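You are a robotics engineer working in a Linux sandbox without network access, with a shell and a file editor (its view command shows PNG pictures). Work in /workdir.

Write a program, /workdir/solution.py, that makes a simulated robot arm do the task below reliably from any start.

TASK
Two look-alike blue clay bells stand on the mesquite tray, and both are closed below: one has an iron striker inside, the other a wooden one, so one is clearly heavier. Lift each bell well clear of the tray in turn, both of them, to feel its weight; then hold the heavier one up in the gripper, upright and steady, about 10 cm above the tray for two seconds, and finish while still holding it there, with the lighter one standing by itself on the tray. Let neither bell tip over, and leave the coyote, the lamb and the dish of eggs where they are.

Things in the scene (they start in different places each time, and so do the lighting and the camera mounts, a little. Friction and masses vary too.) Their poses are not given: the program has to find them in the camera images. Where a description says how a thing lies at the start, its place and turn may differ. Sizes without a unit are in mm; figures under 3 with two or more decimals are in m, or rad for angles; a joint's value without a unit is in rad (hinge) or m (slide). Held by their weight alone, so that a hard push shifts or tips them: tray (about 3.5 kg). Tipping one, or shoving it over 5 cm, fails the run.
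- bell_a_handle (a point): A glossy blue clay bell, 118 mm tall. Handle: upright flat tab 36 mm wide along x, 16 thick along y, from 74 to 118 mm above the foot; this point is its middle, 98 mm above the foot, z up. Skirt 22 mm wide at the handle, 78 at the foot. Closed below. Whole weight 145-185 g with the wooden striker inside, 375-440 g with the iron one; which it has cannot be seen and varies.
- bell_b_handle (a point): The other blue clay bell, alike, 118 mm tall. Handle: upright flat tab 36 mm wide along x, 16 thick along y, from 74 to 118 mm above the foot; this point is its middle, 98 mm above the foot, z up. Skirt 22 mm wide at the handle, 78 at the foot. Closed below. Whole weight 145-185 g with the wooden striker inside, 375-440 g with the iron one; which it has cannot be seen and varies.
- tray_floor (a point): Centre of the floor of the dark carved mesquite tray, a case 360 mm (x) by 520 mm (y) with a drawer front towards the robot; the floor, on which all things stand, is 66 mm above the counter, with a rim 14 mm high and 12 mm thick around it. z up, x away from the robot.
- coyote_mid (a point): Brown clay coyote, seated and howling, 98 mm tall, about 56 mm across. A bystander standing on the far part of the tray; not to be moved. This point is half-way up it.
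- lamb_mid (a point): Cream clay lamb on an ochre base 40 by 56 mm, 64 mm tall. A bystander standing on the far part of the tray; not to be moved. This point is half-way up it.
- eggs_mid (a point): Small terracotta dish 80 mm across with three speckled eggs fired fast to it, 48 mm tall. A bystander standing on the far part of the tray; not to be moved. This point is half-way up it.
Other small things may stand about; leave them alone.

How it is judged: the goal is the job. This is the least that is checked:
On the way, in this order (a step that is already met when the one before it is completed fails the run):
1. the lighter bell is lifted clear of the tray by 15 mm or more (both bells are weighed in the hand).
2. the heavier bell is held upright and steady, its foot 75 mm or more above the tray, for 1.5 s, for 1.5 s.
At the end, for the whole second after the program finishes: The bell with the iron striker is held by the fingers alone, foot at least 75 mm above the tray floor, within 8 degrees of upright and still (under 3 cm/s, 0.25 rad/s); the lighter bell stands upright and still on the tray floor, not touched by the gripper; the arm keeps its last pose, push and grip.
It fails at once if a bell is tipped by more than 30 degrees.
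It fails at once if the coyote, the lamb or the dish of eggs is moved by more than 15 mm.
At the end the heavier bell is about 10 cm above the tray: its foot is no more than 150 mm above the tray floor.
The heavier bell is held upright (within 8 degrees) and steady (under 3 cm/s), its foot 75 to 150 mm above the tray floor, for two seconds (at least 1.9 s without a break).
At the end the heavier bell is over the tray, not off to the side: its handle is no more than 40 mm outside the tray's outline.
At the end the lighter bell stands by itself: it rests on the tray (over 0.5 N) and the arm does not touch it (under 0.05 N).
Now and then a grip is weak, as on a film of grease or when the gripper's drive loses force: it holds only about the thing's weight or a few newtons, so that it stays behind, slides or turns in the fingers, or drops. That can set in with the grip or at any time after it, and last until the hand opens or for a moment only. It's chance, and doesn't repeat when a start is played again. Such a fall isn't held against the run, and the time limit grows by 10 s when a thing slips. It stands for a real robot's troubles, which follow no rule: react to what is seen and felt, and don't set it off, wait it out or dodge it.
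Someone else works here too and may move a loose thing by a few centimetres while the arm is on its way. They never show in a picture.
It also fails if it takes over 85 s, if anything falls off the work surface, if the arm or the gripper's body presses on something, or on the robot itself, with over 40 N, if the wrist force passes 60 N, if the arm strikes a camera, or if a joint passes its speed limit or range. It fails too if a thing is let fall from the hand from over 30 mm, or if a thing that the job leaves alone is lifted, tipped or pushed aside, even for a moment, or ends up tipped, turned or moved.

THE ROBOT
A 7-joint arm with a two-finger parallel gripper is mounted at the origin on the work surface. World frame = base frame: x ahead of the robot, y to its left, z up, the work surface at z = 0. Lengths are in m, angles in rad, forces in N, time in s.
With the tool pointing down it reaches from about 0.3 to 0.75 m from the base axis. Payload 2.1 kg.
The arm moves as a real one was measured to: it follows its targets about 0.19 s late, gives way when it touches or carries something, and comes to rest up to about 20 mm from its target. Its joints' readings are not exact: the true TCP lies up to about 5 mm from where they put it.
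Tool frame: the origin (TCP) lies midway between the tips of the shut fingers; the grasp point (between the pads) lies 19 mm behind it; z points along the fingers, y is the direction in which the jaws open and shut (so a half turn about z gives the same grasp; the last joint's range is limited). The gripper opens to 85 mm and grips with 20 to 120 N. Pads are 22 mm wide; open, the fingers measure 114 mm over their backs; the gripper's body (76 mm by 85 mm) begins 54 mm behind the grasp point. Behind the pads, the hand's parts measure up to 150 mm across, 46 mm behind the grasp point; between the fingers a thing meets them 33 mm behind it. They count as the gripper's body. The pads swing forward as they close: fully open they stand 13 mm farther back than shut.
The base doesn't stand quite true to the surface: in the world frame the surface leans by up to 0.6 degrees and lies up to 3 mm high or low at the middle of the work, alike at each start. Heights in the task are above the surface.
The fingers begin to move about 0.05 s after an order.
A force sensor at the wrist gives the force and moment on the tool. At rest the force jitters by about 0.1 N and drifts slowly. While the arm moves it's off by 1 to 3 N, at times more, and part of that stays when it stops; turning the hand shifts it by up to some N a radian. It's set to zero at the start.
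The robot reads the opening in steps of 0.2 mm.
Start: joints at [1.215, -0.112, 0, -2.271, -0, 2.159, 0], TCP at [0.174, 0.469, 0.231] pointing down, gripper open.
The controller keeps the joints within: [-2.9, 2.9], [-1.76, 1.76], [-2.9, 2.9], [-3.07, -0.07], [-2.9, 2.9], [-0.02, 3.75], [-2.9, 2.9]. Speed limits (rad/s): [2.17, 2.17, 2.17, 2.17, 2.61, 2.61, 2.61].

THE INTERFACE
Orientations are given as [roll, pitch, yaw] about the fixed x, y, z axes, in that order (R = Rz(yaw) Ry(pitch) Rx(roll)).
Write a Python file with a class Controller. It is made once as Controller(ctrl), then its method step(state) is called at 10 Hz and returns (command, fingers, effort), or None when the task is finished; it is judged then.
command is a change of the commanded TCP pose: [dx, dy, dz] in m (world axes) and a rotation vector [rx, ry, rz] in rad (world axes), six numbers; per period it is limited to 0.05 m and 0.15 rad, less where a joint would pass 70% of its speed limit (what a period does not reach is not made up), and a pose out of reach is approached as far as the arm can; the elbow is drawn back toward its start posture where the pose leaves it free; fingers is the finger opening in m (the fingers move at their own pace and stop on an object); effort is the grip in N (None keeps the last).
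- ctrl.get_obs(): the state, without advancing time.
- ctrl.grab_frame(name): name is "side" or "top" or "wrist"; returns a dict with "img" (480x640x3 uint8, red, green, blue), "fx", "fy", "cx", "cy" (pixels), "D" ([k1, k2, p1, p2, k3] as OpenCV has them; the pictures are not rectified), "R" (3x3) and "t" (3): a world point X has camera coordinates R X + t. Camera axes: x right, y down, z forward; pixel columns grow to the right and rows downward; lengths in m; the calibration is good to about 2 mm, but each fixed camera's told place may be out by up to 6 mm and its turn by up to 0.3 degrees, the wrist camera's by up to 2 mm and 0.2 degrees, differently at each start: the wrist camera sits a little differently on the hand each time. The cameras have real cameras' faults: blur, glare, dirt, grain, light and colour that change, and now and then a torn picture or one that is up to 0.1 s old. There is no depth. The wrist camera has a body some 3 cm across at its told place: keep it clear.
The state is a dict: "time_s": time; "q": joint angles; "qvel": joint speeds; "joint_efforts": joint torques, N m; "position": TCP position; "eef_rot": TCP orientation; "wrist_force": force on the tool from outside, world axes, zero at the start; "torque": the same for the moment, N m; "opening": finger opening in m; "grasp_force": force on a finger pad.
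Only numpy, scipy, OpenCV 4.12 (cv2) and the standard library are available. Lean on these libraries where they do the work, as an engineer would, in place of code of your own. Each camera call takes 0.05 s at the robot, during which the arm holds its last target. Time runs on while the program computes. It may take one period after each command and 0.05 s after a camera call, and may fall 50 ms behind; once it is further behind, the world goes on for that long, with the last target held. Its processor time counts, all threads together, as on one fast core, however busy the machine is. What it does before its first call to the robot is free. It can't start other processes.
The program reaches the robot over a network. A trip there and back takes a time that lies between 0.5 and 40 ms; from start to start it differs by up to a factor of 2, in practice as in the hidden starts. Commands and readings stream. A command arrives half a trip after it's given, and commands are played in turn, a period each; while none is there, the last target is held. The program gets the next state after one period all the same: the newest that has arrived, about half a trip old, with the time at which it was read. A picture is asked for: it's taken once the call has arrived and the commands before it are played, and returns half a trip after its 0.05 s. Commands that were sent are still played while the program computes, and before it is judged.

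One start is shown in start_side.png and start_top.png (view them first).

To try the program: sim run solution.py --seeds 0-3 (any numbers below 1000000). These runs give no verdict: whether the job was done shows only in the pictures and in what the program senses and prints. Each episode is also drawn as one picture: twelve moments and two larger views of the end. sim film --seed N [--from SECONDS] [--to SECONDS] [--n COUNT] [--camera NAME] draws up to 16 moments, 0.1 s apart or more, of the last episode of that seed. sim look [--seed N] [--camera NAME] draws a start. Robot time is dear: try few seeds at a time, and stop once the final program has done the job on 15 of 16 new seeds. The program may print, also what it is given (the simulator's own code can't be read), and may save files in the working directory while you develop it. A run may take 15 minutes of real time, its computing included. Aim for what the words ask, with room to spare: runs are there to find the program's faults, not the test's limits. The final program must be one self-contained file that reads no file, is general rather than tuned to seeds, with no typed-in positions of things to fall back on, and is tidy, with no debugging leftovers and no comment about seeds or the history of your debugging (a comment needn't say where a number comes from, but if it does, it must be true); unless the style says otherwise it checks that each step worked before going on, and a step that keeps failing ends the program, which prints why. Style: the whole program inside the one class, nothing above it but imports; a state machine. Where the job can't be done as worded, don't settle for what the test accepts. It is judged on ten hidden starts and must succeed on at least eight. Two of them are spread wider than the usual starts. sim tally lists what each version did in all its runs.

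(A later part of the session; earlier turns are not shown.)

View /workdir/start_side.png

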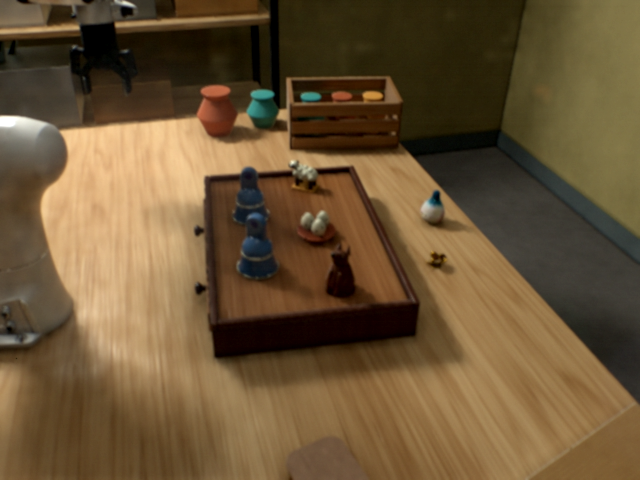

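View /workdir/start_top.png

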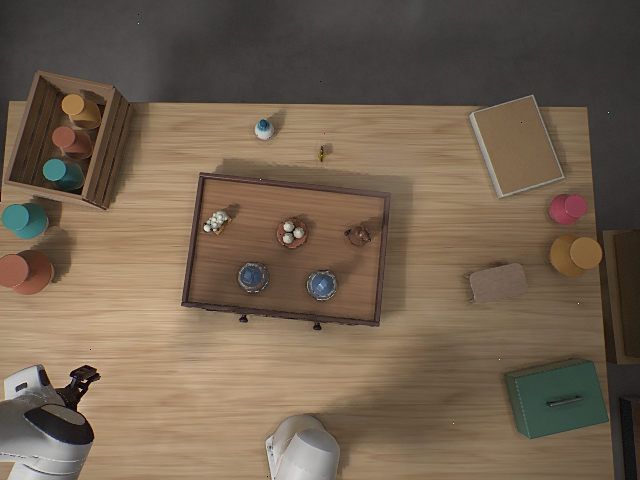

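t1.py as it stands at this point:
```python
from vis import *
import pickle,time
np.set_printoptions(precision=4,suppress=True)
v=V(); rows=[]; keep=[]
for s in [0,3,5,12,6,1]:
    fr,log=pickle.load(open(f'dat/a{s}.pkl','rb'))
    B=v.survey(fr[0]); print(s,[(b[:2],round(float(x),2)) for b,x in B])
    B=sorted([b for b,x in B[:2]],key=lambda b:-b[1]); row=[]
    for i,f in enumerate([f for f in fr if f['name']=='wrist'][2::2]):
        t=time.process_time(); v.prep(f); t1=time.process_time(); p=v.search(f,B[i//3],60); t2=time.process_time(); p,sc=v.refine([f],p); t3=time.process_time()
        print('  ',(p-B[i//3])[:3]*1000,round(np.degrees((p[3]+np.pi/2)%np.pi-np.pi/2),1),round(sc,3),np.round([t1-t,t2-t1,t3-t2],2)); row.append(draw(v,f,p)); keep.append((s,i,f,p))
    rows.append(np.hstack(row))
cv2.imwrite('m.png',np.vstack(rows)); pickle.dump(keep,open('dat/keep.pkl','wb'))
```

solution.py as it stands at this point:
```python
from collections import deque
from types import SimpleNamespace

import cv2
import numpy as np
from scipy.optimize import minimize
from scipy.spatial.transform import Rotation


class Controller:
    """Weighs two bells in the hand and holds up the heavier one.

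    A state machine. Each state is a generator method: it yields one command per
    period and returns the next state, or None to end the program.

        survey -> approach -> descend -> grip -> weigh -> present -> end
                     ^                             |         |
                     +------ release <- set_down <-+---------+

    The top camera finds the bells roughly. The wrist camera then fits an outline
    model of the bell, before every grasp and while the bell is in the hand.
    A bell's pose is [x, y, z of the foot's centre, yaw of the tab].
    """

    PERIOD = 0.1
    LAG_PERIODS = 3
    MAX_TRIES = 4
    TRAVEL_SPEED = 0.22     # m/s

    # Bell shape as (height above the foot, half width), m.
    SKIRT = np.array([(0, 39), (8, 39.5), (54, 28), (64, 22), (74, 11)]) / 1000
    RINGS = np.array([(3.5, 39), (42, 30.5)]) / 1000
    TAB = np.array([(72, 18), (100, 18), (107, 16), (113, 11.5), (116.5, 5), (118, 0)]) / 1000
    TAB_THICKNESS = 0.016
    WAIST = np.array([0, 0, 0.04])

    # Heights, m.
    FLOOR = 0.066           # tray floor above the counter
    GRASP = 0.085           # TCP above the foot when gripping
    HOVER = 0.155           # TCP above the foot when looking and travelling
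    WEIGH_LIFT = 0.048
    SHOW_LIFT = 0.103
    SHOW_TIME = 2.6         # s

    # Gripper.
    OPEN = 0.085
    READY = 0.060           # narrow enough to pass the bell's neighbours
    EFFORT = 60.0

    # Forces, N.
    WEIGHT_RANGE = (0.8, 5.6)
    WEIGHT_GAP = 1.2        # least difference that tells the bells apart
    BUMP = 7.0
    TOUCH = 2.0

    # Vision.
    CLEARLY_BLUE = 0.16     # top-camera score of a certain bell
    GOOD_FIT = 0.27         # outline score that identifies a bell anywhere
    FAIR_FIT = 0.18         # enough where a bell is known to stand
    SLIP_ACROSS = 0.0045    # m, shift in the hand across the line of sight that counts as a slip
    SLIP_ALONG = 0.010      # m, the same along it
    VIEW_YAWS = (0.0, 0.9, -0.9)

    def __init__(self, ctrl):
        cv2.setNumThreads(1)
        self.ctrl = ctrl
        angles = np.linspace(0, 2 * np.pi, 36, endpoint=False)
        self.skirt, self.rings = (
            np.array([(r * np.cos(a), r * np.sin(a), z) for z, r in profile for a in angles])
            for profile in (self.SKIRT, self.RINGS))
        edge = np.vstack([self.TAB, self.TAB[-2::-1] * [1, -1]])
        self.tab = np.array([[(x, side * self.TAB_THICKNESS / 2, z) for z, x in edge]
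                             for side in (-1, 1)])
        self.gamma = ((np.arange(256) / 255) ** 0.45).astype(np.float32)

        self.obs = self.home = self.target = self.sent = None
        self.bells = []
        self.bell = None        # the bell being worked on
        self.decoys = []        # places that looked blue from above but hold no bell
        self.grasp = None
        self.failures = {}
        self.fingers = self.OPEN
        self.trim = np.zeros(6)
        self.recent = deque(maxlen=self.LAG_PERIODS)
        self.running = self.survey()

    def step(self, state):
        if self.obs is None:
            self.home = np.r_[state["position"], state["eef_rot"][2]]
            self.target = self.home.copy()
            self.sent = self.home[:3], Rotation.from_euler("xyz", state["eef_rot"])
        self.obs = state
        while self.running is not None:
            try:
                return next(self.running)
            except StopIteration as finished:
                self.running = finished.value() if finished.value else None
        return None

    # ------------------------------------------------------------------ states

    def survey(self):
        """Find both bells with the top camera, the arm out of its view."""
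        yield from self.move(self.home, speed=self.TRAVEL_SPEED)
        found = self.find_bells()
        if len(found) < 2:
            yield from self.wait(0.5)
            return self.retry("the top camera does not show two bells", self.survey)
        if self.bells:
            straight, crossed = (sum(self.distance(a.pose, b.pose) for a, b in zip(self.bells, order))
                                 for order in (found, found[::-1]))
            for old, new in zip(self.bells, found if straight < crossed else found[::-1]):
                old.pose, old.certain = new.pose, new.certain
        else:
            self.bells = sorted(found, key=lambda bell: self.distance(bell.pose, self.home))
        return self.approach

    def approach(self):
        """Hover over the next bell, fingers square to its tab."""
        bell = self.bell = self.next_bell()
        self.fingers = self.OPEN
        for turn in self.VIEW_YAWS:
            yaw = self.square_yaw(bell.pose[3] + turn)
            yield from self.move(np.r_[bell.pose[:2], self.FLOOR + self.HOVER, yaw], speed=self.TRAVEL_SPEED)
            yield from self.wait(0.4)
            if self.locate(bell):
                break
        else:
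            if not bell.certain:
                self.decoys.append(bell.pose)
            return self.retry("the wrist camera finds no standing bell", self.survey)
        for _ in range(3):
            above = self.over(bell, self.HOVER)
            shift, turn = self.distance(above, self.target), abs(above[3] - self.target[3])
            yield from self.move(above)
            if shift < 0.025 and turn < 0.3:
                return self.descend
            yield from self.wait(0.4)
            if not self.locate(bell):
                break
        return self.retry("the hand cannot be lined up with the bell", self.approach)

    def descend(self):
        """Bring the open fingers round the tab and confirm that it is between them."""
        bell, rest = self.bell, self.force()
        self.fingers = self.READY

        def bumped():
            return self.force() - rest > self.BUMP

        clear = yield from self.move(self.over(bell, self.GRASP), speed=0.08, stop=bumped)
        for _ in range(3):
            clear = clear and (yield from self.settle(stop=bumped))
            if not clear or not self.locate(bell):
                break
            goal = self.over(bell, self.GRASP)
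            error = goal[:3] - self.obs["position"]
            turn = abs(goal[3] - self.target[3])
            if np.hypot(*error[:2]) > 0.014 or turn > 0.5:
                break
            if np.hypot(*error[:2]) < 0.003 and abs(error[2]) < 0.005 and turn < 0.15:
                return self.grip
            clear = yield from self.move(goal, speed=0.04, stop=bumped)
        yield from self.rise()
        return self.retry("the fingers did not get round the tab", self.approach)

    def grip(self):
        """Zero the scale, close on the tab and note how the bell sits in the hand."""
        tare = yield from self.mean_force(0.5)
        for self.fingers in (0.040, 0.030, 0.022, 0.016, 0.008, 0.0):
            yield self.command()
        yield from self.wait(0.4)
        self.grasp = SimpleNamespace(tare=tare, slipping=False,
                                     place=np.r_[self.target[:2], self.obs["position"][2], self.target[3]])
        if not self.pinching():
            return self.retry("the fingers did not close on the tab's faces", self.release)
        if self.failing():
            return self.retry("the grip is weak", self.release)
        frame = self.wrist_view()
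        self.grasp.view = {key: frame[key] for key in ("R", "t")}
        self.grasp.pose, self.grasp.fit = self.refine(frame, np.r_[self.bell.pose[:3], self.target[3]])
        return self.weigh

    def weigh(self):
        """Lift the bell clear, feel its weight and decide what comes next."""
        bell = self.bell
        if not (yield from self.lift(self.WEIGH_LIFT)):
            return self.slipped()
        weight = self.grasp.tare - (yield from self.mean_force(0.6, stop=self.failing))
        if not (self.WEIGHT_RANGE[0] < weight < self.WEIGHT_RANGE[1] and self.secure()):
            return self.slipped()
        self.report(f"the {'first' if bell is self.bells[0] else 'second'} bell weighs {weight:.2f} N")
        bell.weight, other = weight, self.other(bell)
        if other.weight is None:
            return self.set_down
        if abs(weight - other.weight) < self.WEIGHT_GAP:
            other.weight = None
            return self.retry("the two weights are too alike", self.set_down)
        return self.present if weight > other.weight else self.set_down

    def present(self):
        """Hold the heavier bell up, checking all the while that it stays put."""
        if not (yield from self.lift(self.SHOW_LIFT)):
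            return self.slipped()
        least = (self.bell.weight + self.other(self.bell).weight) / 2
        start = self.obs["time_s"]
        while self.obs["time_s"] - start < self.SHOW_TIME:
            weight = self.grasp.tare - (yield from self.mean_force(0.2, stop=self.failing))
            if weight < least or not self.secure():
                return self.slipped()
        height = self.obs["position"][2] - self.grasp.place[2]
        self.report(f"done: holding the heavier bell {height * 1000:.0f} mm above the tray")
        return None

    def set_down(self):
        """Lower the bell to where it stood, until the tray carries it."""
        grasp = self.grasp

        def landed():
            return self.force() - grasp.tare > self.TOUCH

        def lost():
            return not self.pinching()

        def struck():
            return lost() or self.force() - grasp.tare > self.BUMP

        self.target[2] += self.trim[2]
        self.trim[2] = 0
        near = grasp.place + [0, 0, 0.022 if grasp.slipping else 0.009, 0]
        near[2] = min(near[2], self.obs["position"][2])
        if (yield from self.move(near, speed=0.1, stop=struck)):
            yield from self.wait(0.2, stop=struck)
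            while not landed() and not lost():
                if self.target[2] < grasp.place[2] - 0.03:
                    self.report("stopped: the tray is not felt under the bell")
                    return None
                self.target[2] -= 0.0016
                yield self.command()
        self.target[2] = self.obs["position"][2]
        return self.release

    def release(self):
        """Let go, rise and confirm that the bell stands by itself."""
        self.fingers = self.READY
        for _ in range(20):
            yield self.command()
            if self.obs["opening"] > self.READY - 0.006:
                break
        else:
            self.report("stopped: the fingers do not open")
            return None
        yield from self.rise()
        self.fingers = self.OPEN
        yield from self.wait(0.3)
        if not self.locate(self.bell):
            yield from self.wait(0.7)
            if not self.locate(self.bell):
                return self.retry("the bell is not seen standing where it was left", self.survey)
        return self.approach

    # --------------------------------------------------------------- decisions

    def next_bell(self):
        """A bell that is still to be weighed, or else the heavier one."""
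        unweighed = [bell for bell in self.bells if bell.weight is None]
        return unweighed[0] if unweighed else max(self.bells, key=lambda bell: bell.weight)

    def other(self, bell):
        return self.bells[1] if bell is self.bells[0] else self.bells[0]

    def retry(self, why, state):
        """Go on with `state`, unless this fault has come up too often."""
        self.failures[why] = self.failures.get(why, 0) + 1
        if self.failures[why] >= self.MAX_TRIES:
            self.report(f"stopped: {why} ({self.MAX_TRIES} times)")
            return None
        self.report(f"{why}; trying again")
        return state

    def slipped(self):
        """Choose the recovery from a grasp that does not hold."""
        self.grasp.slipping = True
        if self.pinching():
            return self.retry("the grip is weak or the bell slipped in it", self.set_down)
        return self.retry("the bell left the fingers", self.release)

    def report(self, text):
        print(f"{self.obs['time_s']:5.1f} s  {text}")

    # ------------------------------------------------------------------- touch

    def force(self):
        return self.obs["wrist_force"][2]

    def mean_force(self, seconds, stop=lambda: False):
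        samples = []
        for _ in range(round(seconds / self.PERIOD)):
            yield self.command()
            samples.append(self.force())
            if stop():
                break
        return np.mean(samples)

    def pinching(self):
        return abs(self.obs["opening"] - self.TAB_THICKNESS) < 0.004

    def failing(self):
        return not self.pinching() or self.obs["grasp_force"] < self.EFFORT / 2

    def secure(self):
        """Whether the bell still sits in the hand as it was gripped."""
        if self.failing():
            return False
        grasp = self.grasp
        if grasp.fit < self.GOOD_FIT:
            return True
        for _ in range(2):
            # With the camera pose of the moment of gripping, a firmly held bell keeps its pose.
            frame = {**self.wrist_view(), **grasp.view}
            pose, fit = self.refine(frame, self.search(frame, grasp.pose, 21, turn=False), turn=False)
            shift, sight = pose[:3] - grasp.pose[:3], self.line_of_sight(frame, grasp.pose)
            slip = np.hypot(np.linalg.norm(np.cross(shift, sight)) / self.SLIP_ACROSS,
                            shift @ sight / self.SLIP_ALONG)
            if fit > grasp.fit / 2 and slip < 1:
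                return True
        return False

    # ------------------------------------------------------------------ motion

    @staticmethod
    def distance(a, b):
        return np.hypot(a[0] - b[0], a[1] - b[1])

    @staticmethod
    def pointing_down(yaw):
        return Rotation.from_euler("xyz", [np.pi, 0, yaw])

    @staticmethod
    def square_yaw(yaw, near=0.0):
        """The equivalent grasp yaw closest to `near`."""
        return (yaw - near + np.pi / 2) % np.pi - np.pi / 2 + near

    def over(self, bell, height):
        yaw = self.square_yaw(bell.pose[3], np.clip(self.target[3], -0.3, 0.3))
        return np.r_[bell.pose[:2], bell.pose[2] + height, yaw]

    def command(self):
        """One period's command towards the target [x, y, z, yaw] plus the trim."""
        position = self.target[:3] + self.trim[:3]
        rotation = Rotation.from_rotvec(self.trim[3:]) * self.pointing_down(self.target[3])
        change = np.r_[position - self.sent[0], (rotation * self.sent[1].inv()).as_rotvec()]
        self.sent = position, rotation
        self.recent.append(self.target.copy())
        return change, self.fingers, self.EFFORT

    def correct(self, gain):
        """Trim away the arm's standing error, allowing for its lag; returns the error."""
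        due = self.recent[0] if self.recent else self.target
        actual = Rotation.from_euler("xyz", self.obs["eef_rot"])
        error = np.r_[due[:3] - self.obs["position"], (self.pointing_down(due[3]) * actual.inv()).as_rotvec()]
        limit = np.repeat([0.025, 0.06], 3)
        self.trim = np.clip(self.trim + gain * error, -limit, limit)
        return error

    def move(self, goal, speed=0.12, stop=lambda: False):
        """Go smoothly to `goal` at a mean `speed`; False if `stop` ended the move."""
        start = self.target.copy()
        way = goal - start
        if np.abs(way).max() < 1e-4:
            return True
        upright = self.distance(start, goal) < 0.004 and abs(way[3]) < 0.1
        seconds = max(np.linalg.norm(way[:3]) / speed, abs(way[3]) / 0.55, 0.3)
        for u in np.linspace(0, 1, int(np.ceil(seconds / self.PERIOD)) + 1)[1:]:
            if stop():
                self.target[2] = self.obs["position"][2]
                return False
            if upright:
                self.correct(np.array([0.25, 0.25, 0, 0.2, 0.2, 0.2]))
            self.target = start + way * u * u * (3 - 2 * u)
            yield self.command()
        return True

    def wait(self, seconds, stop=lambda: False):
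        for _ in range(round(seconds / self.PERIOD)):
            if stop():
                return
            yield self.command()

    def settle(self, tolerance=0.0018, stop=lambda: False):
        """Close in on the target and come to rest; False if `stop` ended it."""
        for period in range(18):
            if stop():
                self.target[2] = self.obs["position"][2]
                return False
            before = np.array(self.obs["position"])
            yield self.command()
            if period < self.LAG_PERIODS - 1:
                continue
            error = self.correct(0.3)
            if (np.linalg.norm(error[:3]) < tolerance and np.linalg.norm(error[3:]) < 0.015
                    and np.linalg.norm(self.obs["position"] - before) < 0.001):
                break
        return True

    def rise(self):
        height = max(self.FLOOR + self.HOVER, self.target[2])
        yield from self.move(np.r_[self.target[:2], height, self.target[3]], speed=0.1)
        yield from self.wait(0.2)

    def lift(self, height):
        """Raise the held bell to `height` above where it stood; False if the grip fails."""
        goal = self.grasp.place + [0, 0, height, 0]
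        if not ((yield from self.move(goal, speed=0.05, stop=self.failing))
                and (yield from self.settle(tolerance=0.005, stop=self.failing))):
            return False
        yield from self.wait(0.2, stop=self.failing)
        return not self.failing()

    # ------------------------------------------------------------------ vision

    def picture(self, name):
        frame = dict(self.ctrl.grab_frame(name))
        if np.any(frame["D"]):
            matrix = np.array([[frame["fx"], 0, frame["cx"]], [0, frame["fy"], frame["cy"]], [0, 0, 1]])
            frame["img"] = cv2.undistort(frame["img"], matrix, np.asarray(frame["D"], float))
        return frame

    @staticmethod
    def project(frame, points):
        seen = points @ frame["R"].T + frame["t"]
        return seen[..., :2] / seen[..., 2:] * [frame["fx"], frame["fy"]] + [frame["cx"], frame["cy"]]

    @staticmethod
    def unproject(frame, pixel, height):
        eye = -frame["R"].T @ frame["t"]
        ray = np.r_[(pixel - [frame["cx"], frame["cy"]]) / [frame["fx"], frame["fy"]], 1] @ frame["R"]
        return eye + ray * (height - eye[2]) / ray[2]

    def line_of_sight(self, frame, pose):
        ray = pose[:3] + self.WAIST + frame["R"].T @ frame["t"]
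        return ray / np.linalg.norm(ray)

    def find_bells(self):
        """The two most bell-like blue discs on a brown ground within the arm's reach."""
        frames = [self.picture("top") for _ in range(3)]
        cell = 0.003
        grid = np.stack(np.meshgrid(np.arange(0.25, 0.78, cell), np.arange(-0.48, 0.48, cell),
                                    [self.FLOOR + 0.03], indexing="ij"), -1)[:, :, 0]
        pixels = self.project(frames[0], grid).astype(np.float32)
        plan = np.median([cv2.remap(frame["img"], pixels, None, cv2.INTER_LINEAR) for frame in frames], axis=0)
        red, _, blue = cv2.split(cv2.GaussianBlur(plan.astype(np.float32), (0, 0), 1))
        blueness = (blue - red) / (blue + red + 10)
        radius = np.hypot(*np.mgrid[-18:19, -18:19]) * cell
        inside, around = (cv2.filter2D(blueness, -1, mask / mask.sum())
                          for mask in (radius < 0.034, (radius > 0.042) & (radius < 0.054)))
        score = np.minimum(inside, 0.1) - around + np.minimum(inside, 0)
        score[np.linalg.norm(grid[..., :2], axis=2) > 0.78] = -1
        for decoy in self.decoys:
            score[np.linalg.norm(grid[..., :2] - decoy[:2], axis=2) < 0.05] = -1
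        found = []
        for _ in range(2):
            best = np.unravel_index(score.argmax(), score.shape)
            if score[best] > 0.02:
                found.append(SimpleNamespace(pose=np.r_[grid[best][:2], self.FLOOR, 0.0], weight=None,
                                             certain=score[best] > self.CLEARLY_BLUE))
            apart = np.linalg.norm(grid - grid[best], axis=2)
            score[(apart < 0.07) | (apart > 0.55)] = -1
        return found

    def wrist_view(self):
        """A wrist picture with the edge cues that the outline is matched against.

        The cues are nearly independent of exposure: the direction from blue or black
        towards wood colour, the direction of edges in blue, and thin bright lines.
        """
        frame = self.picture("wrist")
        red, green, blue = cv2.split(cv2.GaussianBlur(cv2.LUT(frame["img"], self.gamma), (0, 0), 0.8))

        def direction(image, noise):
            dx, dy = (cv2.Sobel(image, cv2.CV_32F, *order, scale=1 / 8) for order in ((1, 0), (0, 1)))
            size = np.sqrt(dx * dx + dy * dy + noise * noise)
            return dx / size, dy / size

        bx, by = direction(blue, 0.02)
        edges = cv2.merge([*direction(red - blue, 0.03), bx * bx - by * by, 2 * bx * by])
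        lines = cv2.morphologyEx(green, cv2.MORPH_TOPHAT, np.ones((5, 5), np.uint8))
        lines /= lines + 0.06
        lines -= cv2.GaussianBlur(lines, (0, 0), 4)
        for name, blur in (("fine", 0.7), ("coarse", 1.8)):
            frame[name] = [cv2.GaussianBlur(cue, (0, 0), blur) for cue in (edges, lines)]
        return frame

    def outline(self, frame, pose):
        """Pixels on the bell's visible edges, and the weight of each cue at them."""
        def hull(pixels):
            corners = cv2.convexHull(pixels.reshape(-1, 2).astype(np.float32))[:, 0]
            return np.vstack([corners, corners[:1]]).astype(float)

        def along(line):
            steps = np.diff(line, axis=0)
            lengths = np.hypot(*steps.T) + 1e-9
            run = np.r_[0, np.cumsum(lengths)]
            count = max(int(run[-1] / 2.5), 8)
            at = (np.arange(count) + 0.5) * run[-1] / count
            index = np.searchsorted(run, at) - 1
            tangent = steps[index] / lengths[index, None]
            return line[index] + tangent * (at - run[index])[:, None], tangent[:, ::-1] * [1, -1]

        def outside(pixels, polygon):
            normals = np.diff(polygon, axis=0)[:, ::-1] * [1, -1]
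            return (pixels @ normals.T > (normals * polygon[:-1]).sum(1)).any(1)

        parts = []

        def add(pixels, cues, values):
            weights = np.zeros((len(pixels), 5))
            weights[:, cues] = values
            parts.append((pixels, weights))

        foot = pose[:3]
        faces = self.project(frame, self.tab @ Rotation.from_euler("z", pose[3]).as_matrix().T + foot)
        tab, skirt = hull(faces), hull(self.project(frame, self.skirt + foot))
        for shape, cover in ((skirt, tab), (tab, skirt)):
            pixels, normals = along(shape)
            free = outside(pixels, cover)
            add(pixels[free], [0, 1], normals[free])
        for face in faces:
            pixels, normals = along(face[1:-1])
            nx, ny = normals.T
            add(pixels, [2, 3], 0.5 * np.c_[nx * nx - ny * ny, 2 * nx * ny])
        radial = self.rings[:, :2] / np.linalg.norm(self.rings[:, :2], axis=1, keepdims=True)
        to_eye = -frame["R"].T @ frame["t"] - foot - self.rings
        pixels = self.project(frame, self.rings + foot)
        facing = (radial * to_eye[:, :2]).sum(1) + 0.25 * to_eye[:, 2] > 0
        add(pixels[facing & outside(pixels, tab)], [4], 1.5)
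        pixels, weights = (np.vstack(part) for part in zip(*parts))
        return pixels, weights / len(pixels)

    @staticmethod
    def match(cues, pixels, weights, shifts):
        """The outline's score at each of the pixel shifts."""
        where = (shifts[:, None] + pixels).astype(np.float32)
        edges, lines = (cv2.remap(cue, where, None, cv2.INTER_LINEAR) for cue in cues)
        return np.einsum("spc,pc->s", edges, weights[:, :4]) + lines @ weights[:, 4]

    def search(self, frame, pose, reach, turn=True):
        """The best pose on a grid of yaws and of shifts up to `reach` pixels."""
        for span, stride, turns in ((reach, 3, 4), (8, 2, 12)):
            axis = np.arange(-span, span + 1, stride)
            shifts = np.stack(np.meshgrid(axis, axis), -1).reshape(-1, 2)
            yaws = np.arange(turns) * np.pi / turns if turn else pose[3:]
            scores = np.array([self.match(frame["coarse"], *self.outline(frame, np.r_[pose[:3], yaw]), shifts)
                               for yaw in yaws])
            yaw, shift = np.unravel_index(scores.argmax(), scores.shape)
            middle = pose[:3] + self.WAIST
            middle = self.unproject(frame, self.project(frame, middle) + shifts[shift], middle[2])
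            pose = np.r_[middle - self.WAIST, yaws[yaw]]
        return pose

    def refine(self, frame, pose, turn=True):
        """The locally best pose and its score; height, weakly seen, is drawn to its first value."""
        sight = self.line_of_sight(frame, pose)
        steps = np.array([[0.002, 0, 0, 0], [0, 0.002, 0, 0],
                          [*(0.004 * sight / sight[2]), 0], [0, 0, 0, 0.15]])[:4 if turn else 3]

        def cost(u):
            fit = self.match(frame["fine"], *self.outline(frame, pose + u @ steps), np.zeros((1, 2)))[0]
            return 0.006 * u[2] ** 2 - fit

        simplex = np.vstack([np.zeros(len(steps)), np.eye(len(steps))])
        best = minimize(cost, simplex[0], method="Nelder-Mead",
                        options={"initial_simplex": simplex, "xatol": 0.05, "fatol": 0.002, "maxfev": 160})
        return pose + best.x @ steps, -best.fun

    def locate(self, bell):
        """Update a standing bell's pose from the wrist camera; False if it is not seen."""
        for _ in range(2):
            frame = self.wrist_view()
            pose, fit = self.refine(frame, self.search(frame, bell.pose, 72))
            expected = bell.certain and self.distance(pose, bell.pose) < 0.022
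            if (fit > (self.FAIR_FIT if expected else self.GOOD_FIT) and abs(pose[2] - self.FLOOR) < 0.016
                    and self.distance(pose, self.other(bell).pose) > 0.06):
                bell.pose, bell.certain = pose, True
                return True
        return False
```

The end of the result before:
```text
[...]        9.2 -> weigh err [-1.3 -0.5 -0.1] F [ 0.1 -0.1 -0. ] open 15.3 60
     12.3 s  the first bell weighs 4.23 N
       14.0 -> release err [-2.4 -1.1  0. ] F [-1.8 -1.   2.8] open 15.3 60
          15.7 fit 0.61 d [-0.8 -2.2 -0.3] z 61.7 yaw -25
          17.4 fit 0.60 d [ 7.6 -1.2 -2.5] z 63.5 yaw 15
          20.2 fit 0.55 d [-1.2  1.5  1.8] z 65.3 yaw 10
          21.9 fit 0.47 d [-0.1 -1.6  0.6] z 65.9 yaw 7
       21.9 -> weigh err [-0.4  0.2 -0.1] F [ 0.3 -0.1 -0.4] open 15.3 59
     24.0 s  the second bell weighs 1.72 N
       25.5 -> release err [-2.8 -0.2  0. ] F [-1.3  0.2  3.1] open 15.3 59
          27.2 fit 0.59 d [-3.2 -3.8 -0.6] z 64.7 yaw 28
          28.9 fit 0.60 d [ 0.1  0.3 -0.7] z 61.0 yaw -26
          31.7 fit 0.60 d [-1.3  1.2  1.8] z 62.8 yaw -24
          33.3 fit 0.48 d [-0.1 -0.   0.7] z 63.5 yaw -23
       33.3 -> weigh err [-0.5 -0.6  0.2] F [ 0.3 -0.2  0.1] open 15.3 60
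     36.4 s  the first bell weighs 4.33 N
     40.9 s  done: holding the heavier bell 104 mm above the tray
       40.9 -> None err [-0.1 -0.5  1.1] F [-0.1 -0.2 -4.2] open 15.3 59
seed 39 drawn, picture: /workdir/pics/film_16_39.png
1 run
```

```bash
cd /workdir; cat > vf.py <<'E'
import pickle,sys,cv2,numpy as np
from solution import Controller
c=Controller(None); T=[]
for a in sys.argv[1:]:
    s,t0,t1=a.split(':'); F,L=pickle.load(open(f'dat/s{s}.pkl','rb'))
    for f,p,fit,t,n in F:
        if not float(t0)<=t<=float(t1): continue
        size=380;k=size/200; P,W=c.outline(f,p); m=c.project(f,p[:3]+[0,0,.06]); M=np.array([[k,0,size/2-k*m[0]],[0,k,size/2-k*m[1]]])
        im=cv2.warpAffine((255*(f['img'][...,::-1]/255.)**.4).astype(np.uint8),M,(size,size),flags=cv2.INTER_CUBIC)
        for q,w in list(zip(P,W))[::2]: cv2.circle(im,tuple(np.round((M@np.r_[q,1])*16).astype(int)),12,(0,255,0) if w[:2].any() else (0,255,255) if w[4] else (255,0,255),-1,cv2.LINE_AA,4)
        cv2.putText(im,f'{s} {t:.1f} {n} {fit:.2f}',(5,18),0,.6,(255,255,255),1); T.append(im)
T=T[:20]
while len(T)%5: T.append(T[0]*0)
cv2.imwrite('m.png',np.vstack([np.hstack(T[i:i+5]) for i in range(0,len(T),5)]))
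E
python3 vf.py 22:0:14 22:31:38 39:17:28 5:6:14.5
```

View /workdir/m.png

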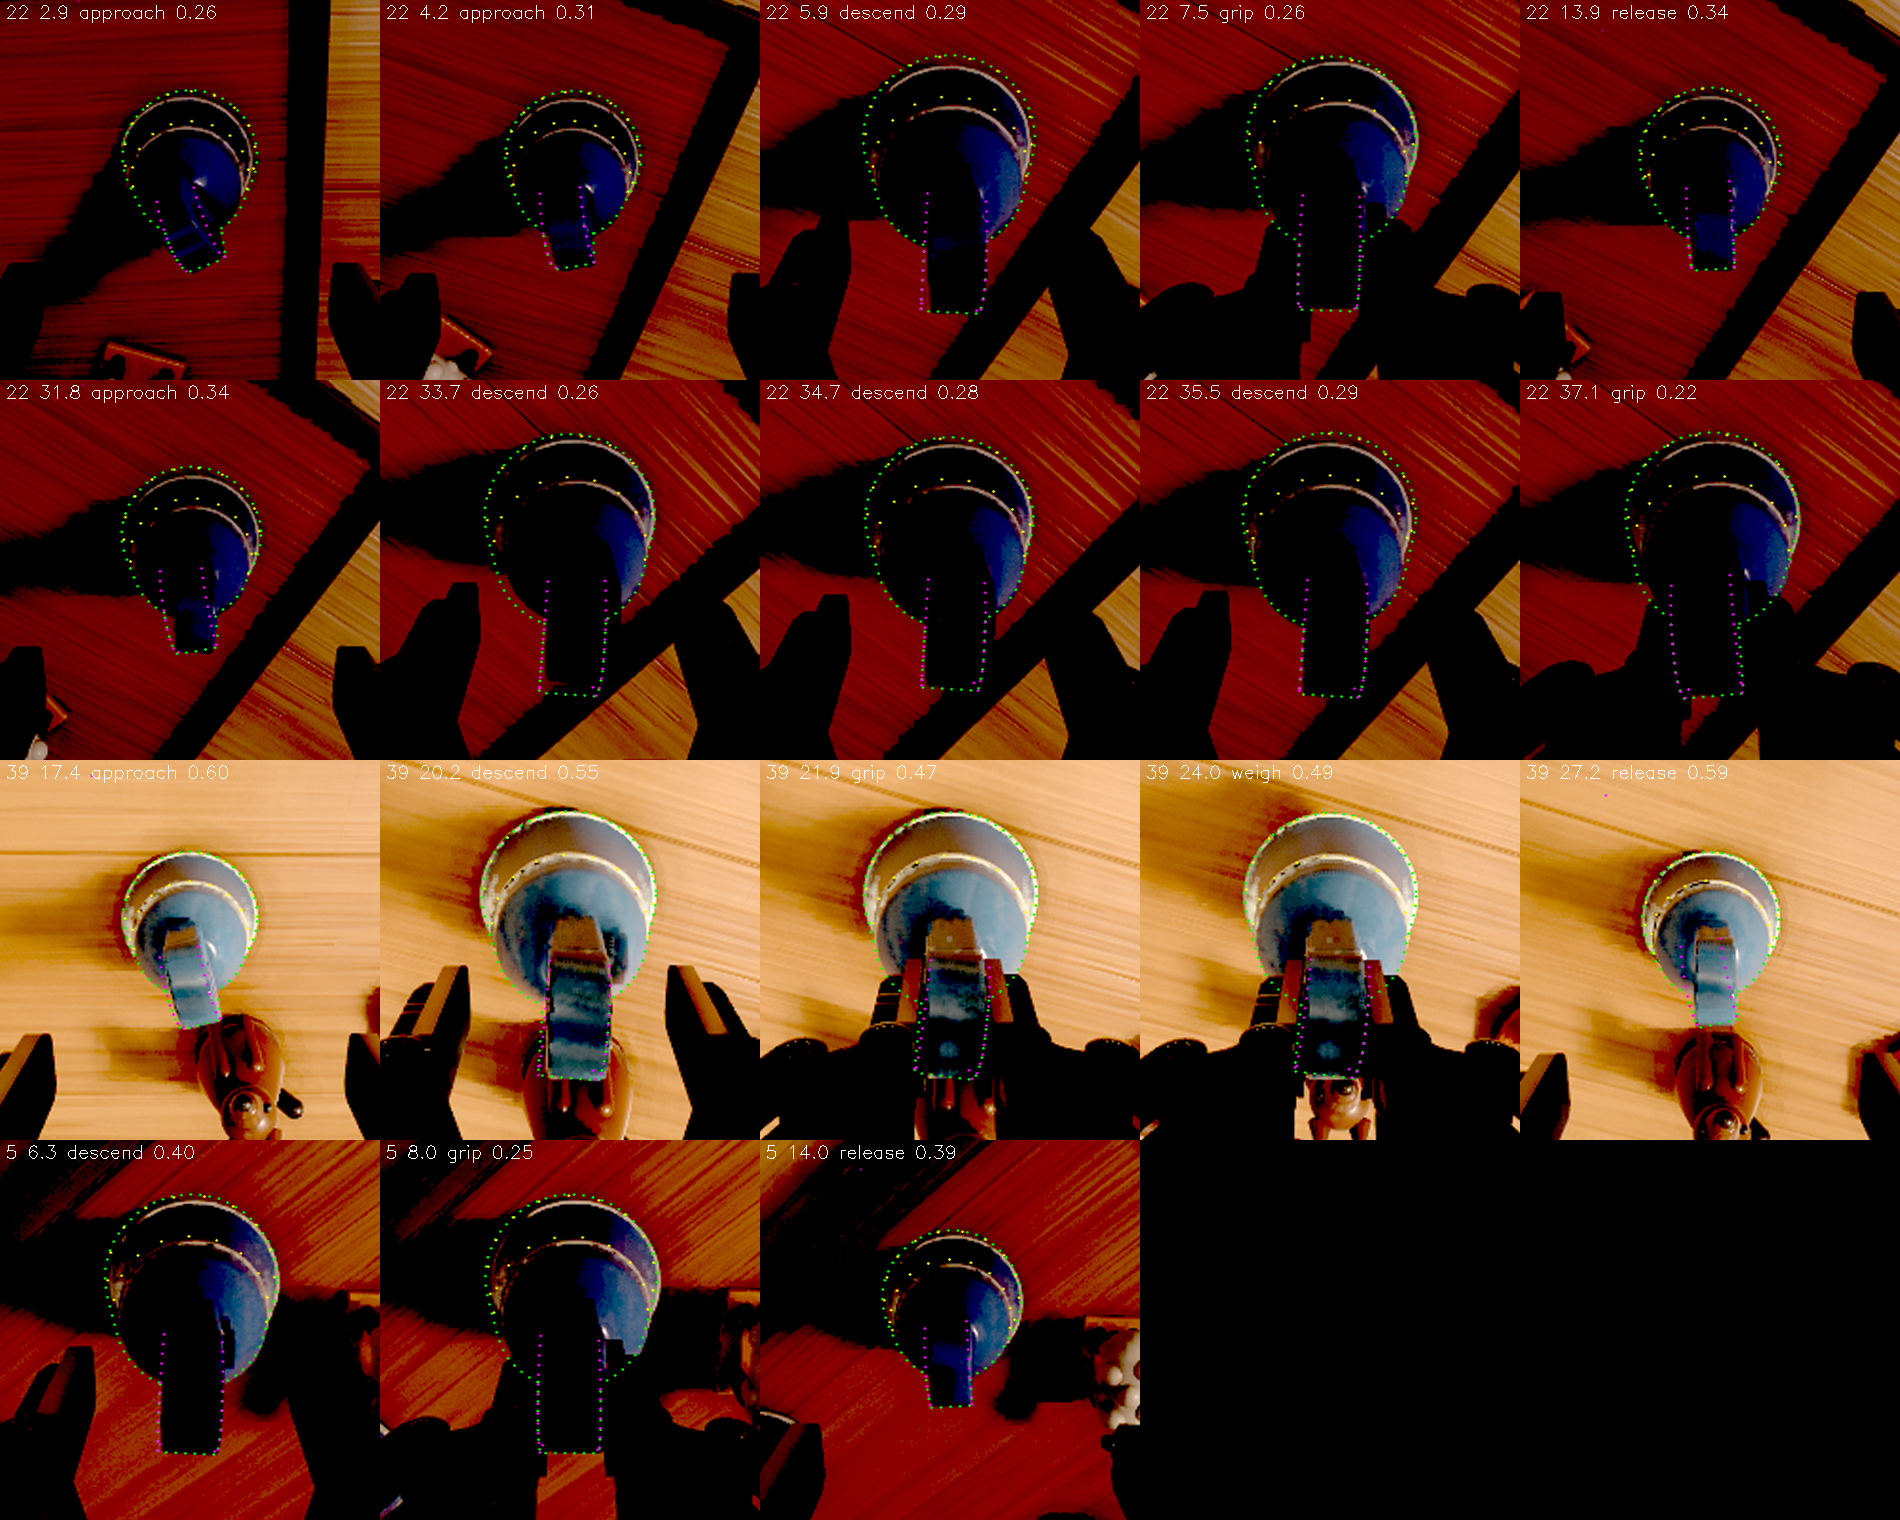

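```bash
cd /workdir; python3 - <<'E'
s=open('solution.py').read()
def rep(a,b,n=1):
    global s
    assert s.count(a)==n,(a,s.count(a)); s=s.replace(a,b)
rep('''        for shape, cover in ((skirt, tab), (tab, skirt)):
            pixels, normals = along(shape)
            free = outside(pixels, cover)
            add(pixels[free], [0, 1], normals[free])
        for face in faces:
            pixels, normals = along(face[1:-1])
            nx, ny = normals.T
            add(pixels, [2, 3], 0.5 * np.c_[nx * nx - ny * ny, 2 * nx * ny])
''','''        pixels, normals = along(skirt)
        free = outside(pixels, tab)
        add(pixels[free], [0, 1], self.SKIRT_WEIGHT * normals[free])
        if not held:
            pixels, normals = along(tab)
            free = outside(pixels, skirt)
            add(pixels[free], [0, 1], self.TW*normals[free])
            for face in faces:
                pixels, normals = along(face[1:-1])
                nx, ny = normals.T
                add(pixels, [2, 3], 0.5 * np.c_[nx * nx - ny * ny, 2 * nx * ny])
''')
rep("[4], 1.5)","[4], self.RING_WEIGHT)")
rep("def outline(self, frame, pose):","def outline(self, frame, pose, held):")
rep("turn=True","held=False",2); rep("turn=False","held=True",2)
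rep("np.arange(turns) * np.pi / turns if turn else pose[3:]","pose[3:] if held else np.arange(turns) * np.pi / turns")
rep("[:4 if turn else 3]","[:3 if held else 4]")
rep("np.r_[pose[:3], yaw]), shifts)","np.r_[pose[:3], yaw], held), shifts)")
rep("pose + u @ steps), np.zeros","pose + u @ steps, held), np.zeros")
rep("np.r_[self.bell.pose[:3], self.target[3]])","np.r_[self.bell.pose[:3], self.target[3]], held=True)")
rep("self.search(frame, bell.pose, 72)","self.search(frame, np.r_[bell.pose[:2], self.FLOOR, 0], 72)")
rep("    VIEW_YAWS","    SKIRT_WEIGHT = 1\n    RING_WEIGHT = 1.5\n    TW = 1\n    VIEW_YAWS")
rep("0, 2 * np.pi, 36,","0, 2 * np.pi, 48,")
open('solution.py','w').write(s)
E
cat > bench.py <<'E'
import pickle,numpy as np,cv2,sys
from solution import Controller
from multiprocessing import Pool
np.set_printoptions(precision=1,suppress=True,linewidth=200)
class C:
    def grab_frame(s,n): return s.f
io=C(); c=Controller(io)
def view(f): io.f=f; return c.wrist_view()
G=[];H=[]
K=pickle.load(open('dat/keep.pkl','rb'))
for i in range(0,len(K),3): G.append((K[i][0],[({k:f[k] for k in ('img','R','t','fx','fy','cx','cy','D')},p) for _,_,f,p in K[i:i+3]]))
del K
for s in (1,11,5,12,22,38,39):
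    F,L=pickle.load(open(f'dat/s{s}.pkl','rb')); g=[]
    for f,p,fit,t,n in F:
        if n in('approach','descend'): g.append((f,p))
        if n=='grip': G.append((s,g)); g=[]; H.append((s,[(f,p)]))
        if n in('weigh','present') and len(H[-1][1])<3: H[-1][1].append((f,p))
def run(par):
    c.SKIRT_WEIGHT,c.RING_WEIGHT,c.TW=par; rng=np.random.default_rng(0); sd=[];fits=[];z=[];false=[];hd=[];hf=[]
    for s,g in G:
        P=[]
        for f,p in g:
            f=view(f); q,fit=c.refine(f,c.search(f,np.r_[p[:2]+rng.uniform(-.03,.03,2),.066,0],72)); P.append(q); fits.append(fit); z.append(q[2])
            a=rng.uniform(0,6.28); q2,f2=c.refine(f,c.search(f,np.r_[p[:2]+.13*np.array([np.cos(a),np.sin(a)]),.066,0],60))
            if all(np.linalg.norm(q2[:2]-gg[0][1][:2])>.03 for ss,gg in G if ss==s): false.append(f2)
        P=np.array(P); d=P-P[-1]; d[:,3]=np.degrees(c.square_yaw(d[:,3]))/1000; sd.append(np.abs(d).max(0)*1000)
    for s,g in H:
        f0=view(g[0][0]); p0,fit=c.refine(f0,c.search(f0,np.r_[g[0][1][:2],.066,g[0][1][3]],21,True),True); hf.append(fit)
        for f,_ in g[1:]:
            f=view(f); q,fit=c.refine(f,c.search(f,p0,21,True),True); hd.append(np.linalg.norm((q-p0)[:3])*1e3)
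    sd=np.array(sd); z=np.array(z)*1e3
    return f"{par} spread mean {sd.mean(0)} max {sd.max(0)} z {z.mean():.1f} {z.std():.1f} {z.min():.0f}-{z.max():.0f} fit {np.sort(fits)[:4].round(2).tolist()} med {np.median(fits):.2f} false {np.sort(false)[-3:].round(2).tolist()} held {np.mean(hd):.1f} {np.max(hd):.1f} fit {min(hf):.2f}"
if __name__=='__main__':
    with Pool(4) as p: print('\n'.join(p.map(run,eval(sys.argv[1]))))
E
python3 bench.py "[(1,1.5,1),(1,3,1),(.6,3,1),(.6,3,1.5),(.4,3,1),(.4,3,1.5),(.6,2,1.5),(.25,3,1.5)]"
```

```text
(1, 1.5, 1) spread mean [ 4.7  2.2  2.1 14.5] max [26.3  9.8  7.4 75.8] z 63.0 2.2 58-69 fit [0.17, 0.17, 0.18, 0.2] med 0.48 false [0.21, 0.21, 0.21] held 3.2 10.5 fit 0.32
(1, 3, 1) spread mean [ 4.4  2.3  1.9 14.8] max [26.1  8.9  7.7 77.8] z 62.7 1.9 58-69 fit [0.17, 0.18, 0.19, 0.23] med 0.58 false [0.21, 0.21, 0.22] held 2.6 12.3 fit 0.42
(0.6, 3, 1) spread mean [ 5.5  2.2  2.3 12.8] max [33.3  9.8  8.4 68.2] z 63.3 1.9 58-71 fit [0.11, 0.12, 0.13, 0.2] med 0.49 false [0.17, 0.17, 0.18] held 1.5 3.9 fit 0.30
(0.6, 3, 1.5) spread mean [ 7.   2.6  2.7 16.3] max [33.4 10.6  8.6 77.8] z 63.3 2.1 58-71 fit [0.13, 0.14, 0.16, 0.17] med 0.53 false [0.19, 0.2, 0.21] held 1.5 3.9 fit 0.30
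(0.4, 3, 1) spread mean [ 6.4  2.6  2.2 14.8] max [28.1  9.8  5.7 69.3] z 63.5 1.7 58-68 fit [0.09, 0.1, 0.12, 0.13] med 0.43 false [0.15, 0.15, 0.15] held 1.2 4.0 fit 0.25
(0.4, 3, 1.5) spread mean [ 9.6  3.9  3.2 27.6] max [31.4 20.4 10.5 88.8] z 63.7 2.1 58-71 fit [0.03, 0.12, 0.14, 0.15] med 0.48 false [0.18, 0.18, 0.2] held 1.2 4.0 fit 0.25
(0.6, 2, 1.5) spread mean [ 7.9  2.8  2.9 16.7] max [33.2 10.6  8.4 81.8] z 63.3 2.2 57-71 fit [0.13, 0.14, 0.15, 0.16] med 0.48 false [0.19, 0.2, 0.2] held 1.5 3.4 fit 0.26
(0.25, 3, 1.5) spread mean [14.5  4.5  3.2 32.4] max [72.6 20.7 12.6 89.2] z 64.2 2.2 60-73 fit [0.03, 0.1, 0.12, 0.13] med 0.44 false [0.18, 0.18, 0.19] held 0.9 3.3 fit 0.21
```

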